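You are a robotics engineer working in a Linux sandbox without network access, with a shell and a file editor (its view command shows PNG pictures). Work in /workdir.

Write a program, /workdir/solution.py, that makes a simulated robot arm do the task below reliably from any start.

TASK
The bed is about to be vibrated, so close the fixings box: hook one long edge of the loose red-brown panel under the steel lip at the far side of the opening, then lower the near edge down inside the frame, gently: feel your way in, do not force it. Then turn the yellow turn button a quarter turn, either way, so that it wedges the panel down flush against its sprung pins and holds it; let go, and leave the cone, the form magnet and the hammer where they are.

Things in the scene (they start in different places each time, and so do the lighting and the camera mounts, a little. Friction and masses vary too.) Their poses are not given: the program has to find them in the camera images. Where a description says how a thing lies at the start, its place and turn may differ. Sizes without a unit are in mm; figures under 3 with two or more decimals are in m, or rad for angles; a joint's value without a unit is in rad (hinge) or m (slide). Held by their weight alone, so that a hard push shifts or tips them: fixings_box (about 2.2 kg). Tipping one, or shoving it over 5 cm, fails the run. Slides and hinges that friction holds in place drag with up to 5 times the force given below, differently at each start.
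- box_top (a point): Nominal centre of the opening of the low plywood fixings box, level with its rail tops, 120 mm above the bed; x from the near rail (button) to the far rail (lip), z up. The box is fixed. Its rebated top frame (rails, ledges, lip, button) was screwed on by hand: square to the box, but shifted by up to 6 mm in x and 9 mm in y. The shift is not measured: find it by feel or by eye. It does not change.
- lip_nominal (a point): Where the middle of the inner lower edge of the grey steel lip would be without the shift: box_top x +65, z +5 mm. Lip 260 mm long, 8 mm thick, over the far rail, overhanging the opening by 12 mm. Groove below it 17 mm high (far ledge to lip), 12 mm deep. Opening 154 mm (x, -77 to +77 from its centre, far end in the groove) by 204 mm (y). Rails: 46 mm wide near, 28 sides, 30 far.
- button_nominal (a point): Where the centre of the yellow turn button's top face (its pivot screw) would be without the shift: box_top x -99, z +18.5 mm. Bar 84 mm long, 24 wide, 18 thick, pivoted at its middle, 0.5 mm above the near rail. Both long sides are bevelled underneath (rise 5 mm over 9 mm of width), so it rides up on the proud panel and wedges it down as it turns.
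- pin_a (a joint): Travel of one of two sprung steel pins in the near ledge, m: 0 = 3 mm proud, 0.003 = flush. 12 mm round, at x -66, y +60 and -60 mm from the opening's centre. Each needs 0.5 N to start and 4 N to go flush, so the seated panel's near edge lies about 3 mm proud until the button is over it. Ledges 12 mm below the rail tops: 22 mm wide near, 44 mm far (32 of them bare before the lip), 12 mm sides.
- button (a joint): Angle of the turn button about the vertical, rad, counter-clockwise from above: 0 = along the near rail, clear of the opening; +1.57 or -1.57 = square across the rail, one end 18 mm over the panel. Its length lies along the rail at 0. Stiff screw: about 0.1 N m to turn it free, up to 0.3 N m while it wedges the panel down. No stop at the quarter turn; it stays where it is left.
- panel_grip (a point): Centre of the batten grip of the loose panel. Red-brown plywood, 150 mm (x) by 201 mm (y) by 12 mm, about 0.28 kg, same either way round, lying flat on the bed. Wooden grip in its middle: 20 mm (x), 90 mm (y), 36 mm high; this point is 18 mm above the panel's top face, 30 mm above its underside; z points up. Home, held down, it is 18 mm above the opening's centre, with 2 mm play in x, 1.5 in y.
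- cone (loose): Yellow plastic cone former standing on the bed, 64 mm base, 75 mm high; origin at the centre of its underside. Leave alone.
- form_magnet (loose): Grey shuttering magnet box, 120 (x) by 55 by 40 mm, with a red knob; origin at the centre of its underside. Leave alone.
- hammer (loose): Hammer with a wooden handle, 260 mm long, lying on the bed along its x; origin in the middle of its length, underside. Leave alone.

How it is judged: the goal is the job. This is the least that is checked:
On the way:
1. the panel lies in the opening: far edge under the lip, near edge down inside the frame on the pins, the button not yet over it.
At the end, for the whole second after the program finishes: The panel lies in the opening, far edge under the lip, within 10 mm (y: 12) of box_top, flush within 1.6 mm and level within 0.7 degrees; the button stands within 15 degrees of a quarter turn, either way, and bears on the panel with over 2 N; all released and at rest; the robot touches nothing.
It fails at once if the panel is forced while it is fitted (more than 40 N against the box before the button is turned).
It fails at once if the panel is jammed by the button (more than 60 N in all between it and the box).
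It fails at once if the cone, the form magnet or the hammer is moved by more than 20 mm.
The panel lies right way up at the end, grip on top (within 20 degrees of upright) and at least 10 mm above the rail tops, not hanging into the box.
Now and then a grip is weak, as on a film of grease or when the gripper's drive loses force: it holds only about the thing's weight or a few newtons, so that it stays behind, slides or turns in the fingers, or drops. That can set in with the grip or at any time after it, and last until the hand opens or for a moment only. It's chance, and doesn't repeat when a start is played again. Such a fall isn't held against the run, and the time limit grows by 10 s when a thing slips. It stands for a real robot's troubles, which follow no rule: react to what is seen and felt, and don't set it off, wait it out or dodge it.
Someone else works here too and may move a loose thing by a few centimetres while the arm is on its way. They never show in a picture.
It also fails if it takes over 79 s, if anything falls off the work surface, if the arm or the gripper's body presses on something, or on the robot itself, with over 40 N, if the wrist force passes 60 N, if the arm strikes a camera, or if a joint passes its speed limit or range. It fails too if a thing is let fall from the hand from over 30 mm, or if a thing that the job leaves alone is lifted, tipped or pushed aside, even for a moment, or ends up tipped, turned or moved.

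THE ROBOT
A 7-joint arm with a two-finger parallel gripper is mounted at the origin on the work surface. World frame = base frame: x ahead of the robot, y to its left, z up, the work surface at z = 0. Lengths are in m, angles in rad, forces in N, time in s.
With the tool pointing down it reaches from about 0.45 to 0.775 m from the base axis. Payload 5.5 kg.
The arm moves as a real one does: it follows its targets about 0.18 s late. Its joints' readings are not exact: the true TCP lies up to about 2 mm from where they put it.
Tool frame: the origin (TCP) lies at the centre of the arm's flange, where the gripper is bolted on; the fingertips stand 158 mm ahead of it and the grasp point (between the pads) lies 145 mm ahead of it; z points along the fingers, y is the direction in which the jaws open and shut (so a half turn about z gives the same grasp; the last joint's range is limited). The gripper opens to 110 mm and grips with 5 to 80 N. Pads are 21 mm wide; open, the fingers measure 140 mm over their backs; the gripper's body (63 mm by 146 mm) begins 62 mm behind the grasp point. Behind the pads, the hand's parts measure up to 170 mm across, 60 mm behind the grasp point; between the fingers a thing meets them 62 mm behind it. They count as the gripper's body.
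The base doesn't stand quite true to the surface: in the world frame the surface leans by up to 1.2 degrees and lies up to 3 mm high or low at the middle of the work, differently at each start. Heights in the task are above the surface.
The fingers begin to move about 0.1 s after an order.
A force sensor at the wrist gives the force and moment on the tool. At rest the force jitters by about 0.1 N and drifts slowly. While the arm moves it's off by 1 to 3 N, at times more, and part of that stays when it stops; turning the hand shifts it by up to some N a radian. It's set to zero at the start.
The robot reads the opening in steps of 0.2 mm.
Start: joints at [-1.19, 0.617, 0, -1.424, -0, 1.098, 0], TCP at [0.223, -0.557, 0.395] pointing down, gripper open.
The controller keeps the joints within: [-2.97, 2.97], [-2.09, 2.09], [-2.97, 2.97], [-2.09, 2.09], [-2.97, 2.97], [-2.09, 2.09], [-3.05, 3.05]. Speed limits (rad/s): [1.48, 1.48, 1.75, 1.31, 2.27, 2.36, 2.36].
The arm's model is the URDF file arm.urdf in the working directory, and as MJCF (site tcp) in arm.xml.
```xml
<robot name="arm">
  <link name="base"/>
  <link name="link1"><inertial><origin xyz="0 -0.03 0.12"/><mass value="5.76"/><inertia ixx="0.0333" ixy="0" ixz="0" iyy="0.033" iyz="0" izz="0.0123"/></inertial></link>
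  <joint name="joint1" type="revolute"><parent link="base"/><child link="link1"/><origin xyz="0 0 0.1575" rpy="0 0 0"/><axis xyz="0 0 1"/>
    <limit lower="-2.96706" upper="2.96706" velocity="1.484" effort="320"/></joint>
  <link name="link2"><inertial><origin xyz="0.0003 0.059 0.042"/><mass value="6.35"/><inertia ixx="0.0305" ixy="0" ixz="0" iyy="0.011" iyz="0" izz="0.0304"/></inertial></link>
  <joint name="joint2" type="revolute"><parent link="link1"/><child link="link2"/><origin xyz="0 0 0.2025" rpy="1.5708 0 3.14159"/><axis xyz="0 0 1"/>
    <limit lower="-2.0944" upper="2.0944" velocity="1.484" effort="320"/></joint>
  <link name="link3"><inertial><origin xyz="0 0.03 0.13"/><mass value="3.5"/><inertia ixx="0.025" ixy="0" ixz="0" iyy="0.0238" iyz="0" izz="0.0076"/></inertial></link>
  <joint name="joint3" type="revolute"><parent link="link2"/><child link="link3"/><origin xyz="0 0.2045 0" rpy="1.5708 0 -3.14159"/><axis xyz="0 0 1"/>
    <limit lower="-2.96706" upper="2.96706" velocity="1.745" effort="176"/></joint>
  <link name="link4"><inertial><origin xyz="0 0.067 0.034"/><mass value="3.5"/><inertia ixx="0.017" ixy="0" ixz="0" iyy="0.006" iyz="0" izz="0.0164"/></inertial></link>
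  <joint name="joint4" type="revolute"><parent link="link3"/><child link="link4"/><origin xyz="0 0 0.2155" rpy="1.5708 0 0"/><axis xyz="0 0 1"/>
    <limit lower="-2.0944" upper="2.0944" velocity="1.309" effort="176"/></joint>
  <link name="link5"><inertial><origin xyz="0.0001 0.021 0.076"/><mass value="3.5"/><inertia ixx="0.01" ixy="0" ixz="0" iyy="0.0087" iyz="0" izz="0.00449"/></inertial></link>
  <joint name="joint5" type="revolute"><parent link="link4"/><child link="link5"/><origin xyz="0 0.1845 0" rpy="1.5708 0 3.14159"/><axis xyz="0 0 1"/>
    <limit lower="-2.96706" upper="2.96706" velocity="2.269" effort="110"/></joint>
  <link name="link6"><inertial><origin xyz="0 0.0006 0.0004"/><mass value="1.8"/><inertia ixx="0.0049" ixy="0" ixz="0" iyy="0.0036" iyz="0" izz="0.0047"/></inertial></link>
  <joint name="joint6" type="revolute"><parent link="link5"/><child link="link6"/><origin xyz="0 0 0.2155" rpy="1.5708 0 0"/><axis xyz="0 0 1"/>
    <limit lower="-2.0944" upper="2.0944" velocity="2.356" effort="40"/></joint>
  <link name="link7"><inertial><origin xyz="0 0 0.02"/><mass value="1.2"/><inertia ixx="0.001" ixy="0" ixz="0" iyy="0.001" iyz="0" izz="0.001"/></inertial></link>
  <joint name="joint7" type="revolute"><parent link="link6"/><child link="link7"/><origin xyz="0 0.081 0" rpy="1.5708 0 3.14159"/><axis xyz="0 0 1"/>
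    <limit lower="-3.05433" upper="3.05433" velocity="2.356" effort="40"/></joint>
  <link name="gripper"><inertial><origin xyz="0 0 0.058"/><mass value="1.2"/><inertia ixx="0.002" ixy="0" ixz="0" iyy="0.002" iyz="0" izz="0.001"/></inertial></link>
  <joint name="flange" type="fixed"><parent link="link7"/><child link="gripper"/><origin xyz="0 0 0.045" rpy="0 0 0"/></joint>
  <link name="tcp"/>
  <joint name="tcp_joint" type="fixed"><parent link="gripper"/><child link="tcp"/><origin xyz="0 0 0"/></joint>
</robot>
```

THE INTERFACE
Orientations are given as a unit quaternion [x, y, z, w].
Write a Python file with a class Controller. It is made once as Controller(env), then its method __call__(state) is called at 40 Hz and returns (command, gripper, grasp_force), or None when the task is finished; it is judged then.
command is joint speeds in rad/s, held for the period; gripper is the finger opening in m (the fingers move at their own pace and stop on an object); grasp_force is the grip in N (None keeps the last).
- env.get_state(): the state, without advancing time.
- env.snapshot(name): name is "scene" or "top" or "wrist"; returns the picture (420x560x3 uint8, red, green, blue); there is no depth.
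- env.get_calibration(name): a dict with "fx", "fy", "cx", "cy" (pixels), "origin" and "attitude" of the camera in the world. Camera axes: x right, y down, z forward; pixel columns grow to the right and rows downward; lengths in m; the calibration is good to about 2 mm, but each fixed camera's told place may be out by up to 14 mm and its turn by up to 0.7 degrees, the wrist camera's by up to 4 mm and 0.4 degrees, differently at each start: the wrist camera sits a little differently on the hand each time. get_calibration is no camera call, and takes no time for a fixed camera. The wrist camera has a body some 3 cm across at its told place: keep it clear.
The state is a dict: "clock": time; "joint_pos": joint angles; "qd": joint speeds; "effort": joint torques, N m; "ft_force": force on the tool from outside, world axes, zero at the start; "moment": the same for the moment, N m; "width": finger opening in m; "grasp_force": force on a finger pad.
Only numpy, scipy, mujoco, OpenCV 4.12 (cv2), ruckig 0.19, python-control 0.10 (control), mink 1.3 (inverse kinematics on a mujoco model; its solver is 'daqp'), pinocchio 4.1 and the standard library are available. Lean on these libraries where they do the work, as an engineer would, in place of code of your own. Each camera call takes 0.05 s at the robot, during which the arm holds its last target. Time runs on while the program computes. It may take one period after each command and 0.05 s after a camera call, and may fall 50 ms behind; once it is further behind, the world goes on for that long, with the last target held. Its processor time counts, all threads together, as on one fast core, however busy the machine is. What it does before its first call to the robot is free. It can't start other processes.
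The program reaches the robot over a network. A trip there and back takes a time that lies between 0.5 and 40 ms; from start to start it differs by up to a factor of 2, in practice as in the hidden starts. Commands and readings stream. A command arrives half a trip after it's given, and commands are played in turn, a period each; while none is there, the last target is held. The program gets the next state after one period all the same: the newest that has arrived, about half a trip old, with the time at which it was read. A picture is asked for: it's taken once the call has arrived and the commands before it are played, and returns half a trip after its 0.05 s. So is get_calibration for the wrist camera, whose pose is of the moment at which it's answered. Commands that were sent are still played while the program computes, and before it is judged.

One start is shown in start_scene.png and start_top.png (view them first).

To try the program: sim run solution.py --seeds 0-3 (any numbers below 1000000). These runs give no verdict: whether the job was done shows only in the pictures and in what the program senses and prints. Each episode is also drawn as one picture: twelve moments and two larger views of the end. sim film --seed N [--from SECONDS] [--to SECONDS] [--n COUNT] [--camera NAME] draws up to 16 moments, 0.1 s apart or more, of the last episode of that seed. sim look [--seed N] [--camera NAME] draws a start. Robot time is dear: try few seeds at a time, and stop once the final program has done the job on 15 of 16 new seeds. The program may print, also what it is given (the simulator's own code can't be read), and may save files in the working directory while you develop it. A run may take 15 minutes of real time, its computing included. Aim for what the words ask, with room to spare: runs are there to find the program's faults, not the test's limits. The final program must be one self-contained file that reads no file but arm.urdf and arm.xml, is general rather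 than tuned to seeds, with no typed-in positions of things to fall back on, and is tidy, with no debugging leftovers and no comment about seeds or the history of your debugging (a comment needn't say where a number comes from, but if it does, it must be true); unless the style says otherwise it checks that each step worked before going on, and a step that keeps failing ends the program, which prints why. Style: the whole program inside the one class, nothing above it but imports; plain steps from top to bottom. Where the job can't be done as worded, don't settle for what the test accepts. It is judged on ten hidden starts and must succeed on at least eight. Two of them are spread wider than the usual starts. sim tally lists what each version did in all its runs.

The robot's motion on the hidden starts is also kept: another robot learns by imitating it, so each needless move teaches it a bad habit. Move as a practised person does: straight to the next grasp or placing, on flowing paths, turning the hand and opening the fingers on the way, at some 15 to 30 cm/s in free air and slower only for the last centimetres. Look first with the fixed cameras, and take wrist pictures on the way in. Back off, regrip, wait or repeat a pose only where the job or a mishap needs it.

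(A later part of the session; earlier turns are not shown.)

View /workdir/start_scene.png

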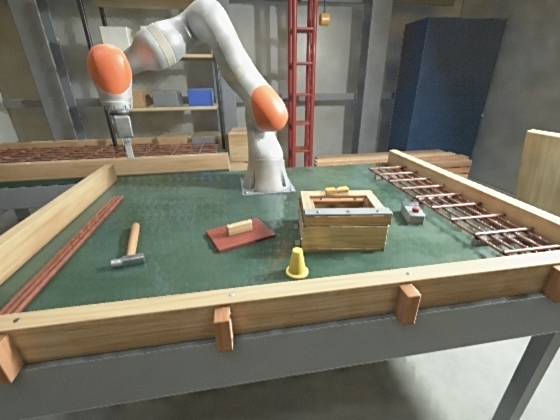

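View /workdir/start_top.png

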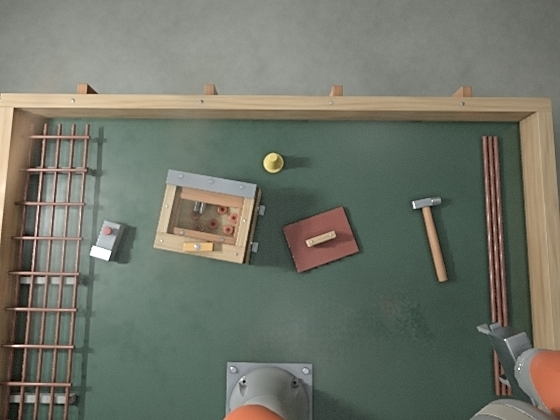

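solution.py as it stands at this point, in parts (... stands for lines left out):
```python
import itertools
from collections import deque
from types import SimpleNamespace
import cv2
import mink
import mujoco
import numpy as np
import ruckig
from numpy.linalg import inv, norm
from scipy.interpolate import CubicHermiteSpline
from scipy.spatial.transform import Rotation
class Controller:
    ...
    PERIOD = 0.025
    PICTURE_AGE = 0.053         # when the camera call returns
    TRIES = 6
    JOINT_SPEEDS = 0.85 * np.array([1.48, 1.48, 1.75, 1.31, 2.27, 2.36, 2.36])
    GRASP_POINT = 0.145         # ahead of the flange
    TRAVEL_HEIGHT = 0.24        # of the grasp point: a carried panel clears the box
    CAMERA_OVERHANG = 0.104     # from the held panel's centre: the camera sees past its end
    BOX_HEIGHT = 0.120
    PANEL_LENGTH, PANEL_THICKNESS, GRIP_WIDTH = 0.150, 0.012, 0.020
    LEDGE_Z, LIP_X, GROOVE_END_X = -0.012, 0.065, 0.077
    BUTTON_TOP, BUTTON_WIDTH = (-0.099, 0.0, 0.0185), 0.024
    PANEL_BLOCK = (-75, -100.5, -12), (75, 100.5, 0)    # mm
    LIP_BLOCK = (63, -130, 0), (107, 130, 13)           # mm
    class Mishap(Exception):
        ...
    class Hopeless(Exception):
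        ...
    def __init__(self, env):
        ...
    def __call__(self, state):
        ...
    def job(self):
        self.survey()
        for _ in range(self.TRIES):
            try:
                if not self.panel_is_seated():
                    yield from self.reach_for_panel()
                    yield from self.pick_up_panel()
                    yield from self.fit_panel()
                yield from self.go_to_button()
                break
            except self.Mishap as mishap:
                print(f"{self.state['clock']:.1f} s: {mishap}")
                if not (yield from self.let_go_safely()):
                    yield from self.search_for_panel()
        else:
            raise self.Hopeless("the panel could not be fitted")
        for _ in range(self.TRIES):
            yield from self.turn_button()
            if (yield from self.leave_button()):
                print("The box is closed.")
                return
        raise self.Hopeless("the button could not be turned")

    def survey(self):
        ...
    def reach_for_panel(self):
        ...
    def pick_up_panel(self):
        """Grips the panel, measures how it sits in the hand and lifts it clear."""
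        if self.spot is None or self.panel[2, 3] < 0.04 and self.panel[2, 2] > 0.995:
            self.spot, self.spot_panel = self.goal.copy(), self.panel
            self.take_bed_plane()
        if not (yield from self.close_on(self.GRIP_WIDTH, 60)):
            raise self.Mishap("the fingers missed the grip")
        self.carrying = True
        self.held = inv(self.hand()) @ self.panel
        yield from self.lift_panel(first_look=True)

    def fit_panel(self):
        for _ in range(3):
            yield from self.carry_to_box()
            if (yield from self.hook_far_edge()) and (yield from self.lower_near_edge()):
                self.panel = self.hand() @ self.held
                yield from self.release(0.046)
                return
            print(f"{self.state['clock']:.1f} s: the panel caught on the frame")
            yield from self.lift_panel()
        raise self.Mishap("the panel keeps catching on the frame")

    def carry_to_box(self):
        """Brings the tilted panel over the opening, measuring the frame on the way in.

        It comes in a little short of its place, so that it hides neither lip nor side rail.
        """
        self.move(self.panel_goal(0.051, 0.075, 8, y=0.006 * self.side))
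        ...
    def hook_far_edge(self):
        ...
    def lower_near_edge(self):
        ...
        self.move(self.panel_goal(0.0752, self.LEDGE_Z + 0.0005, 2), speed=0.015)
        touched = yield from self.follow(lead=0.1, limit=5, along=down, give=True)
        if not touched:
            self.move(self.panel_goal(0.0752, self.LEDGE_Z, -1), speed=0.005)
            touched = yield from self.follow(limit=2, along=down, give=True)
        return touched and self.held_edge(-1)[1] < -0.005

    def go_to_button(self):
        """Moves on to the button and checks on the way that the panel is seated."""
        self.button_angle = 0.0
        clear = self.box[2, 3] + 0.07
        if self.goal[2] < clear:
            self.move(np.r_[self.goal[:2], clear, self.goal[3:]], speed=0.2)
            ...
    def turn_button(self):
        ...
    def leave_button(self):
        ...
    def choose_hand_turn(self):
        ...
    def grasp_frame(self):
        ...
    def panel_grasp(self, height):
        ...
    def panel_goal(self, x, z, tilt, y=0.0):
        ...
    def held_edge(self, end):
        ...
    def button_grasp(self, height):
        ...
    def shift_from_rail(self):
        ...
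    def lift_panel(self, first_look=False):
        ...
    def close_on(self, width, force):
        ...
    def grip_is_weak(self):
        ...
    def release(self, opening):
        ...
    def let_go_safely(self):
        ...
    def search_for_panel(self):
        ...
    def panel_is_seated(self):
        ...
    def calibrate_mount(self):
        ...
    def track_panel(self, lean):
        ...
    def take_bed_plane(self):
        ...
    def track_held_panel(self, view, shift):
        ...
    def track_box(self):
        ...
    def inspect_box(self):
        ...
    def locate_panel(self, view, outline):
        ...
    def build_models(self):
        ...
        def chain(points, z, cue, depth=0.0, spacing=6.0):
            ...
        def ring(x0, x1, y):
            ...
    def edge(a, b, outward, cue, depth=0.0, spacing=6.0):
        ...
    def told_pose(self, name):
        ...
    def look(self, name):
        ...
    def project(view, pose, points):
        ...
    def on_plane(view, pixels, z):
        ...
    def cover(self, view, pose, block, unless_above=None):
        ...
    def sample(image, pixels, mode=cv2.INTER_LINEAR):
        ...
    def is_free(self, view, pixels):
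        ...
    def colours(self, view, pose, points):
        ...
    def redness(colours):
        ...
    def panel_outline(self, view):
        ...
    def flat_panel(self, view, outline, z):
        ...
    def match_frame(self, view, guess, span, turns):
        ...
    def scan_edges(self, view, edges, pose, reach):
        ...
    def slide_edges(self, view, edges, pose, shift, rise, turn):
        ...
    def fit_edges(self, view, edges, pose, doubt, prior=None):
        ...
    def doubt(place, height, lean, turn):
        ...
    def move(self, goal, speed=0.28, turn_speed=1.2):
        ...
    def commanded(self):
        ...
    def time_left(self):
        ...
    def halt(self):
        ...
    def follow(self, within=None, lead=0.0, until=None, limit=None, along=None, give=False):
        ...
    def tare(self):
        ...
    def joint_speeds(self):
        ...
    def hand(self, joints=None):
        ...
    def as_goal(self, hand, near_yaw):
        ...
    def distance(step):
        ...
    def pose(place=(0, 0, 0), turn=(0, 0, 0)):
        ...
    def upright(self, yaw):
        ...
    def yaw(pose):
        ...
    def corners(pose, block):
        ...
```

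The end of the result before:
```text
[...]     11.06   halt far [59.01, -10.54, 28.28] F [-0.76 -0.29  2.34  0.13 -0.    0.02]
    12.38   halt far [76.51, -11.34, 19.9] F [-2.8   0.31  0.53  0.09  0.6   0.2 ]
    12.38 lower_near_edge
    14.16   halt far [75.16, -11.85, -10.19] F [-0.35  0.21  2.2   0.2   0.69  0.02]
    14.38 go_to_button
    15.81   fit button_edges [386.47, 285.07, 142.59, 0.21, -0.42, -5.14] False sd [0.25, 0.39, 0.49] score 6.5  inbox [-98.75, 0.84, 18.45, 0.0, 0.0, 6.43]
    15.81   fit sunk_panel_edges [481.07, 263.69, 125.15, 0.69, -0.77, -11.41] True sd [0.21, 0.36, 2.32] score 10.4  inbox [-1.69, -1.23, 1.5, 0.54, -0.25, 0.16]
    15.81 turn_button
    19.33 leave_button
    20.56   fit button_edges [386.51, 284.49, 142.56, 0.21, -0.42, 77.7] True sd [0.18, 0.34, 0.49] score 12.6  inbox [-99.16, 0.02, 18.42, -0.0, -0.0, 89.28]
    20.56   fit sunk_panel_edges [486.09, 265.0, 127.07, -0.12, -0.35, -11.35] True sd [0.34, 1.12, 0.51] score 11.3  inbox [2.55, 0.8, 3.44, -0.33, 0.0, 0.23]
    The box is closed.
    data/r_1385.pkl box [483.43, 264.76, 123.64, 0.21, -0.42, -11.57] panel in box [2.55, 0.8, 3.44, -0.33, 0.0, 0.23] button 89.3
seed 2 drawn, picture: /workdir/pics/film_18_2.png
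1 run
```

```bash
cd /workdir; python dev/plot.py data/r_93043.pkl; python - <<'E'
import pickle,cv2,numpy as np
D=pickle.load(open('/workdir/data/r_93043.pkl','rb')); V=D['views']
cv2.imwrite('/workdir/m3.png',cv2.resize(np.vstack([V[i].image[:110] for i in (4,5,6,8,9)]),None,fx=3,fy=3,interpolation=0)[...,::-1])
E
```

View /workdir/m3.png

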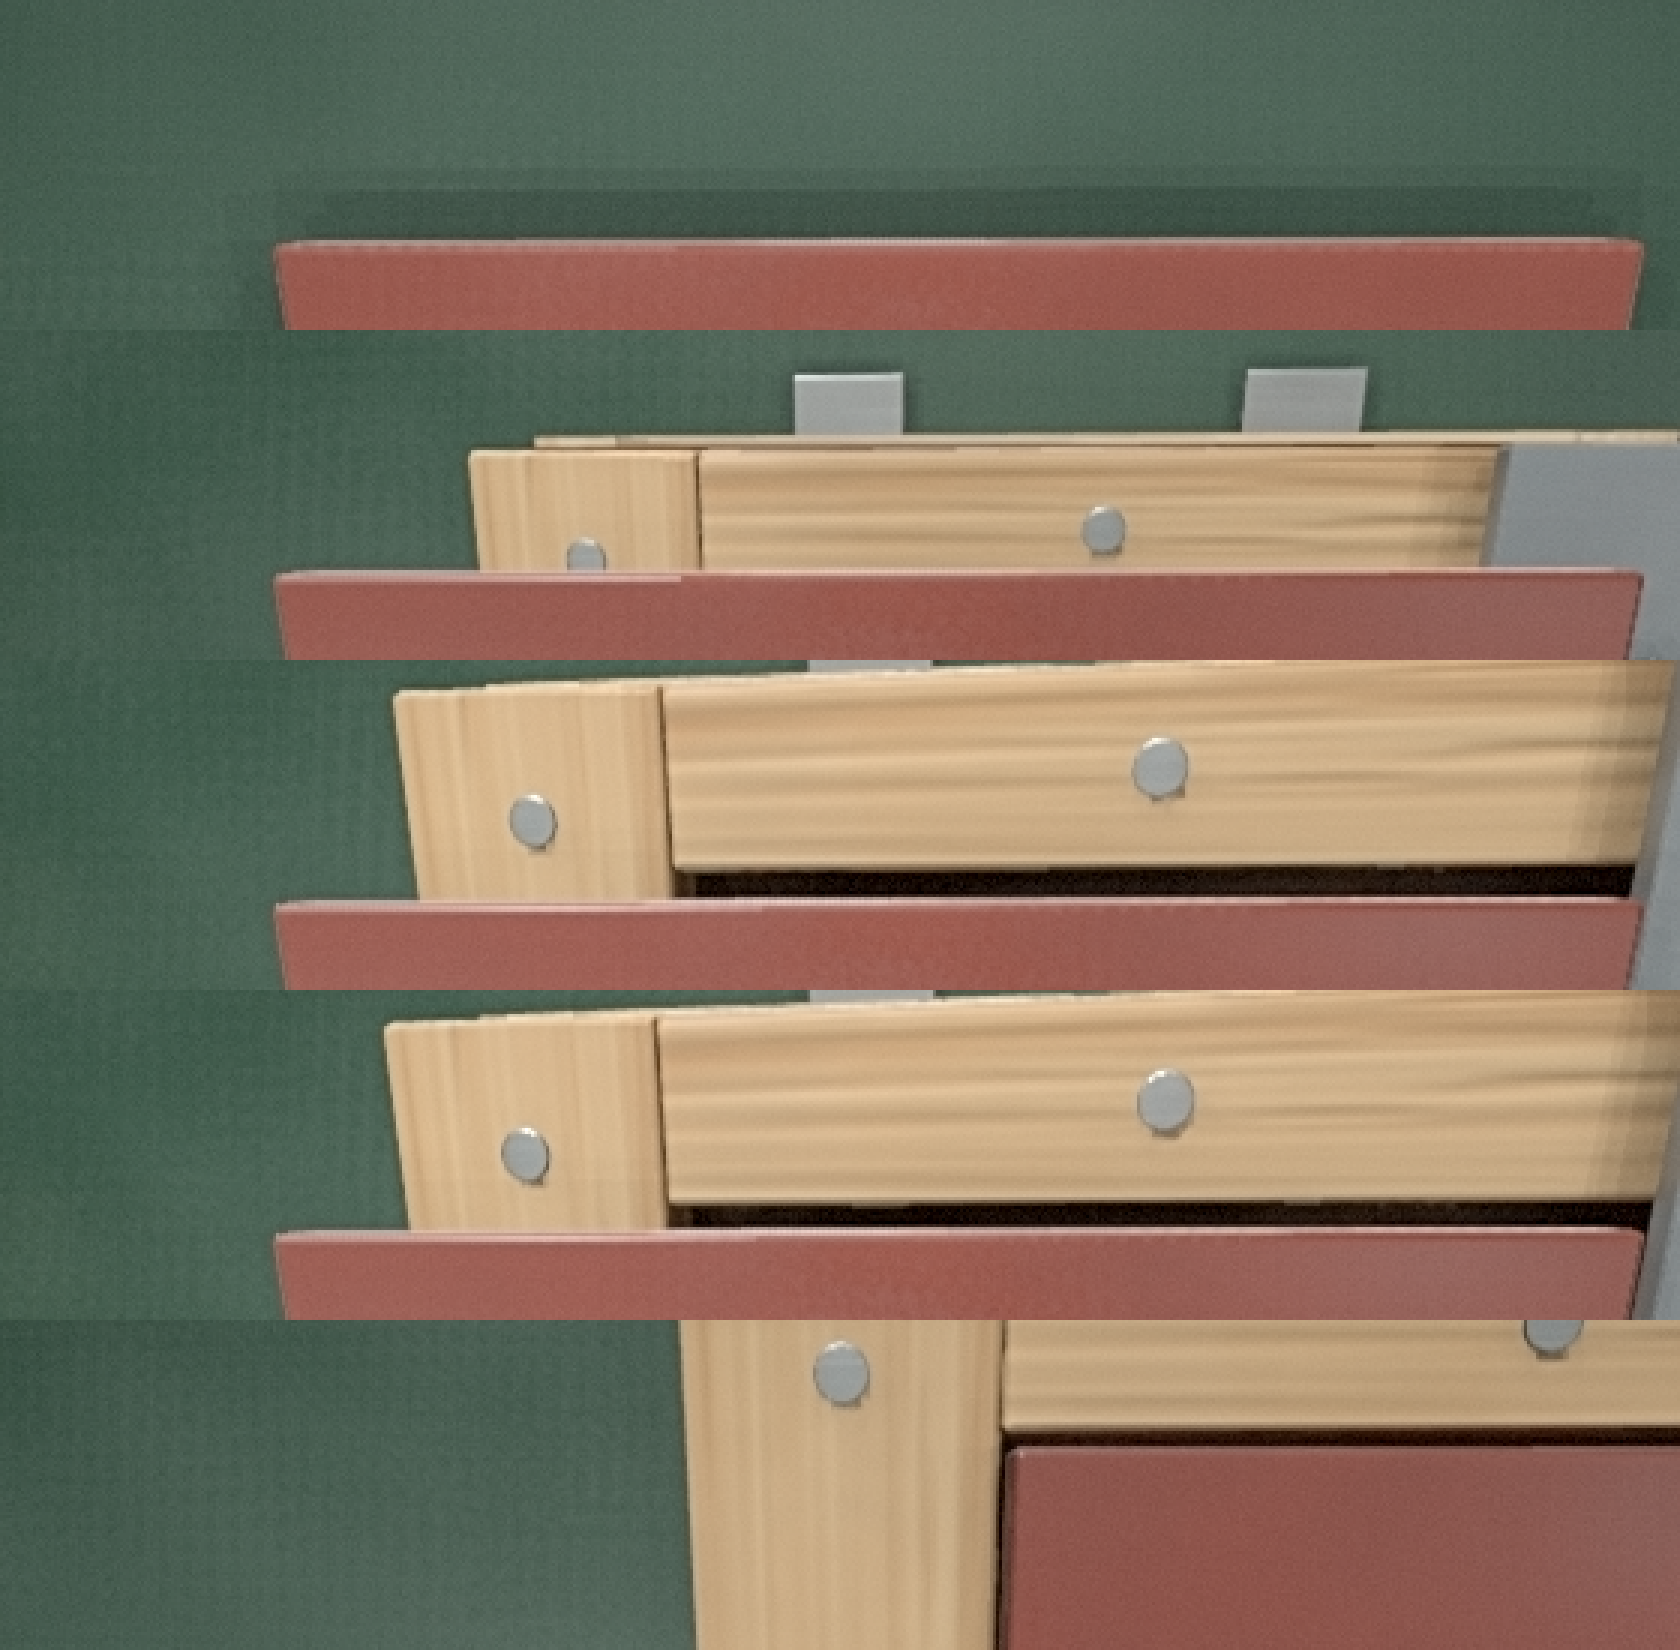

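```bash
cd /workdir; cat > dev/t_screw.py <<'E'
import sys,pickle,glob,cv2,numpy as np
sys.path.insert(0,'.')
from solution import Controller as C
c=C.__new__(C); c.build_models(); ims=[]; bs=[]
for n in sorted(glob.glob('data/r_*')):
    D=pickle.load(open(n,'rb')); V=[v for v in D['views'] if v.by in('lift_panel','carry_to_box')]
    if not V: continue
    T=np.linalg.inv(V[0].hand)@V[0].fits[0][2].pose
    for v in (V[0],V[-1]):
        X,Y=np.meshgrid(np.arange(-15,15,.2),np.arange(-50,-15,.2))
        ims.append(c.colours(v,v.hand@T,np.dstack([X,Y,0*X+36.5])/1e3))
    v=[v for v in D['views'] if v.by=='go_to_button'][0]; f=v.fits[0][2]
    X,Y=np.meshgrid(np.arange(-30,30,.4),np.arange(-50,50,.4)); b=c.colours(v,f.pose,np.dstack([X,Y,0*X])/1e3); cv2.putText(b,str(f.good)[0]+' %.0f'%f.score,(2,20),0,.6,(255,255,255),2); bs.append(b)
k=len(bs); print(k)
cv2.imwrite('m.png',np.vstack([np.hstack(ims[0::2]),np.hstack(ims[1::2]),np.hstack(bs)])[...,::-1])
E
python dev/t_screw.py
```

View /workdir/m.png

```text
11
```

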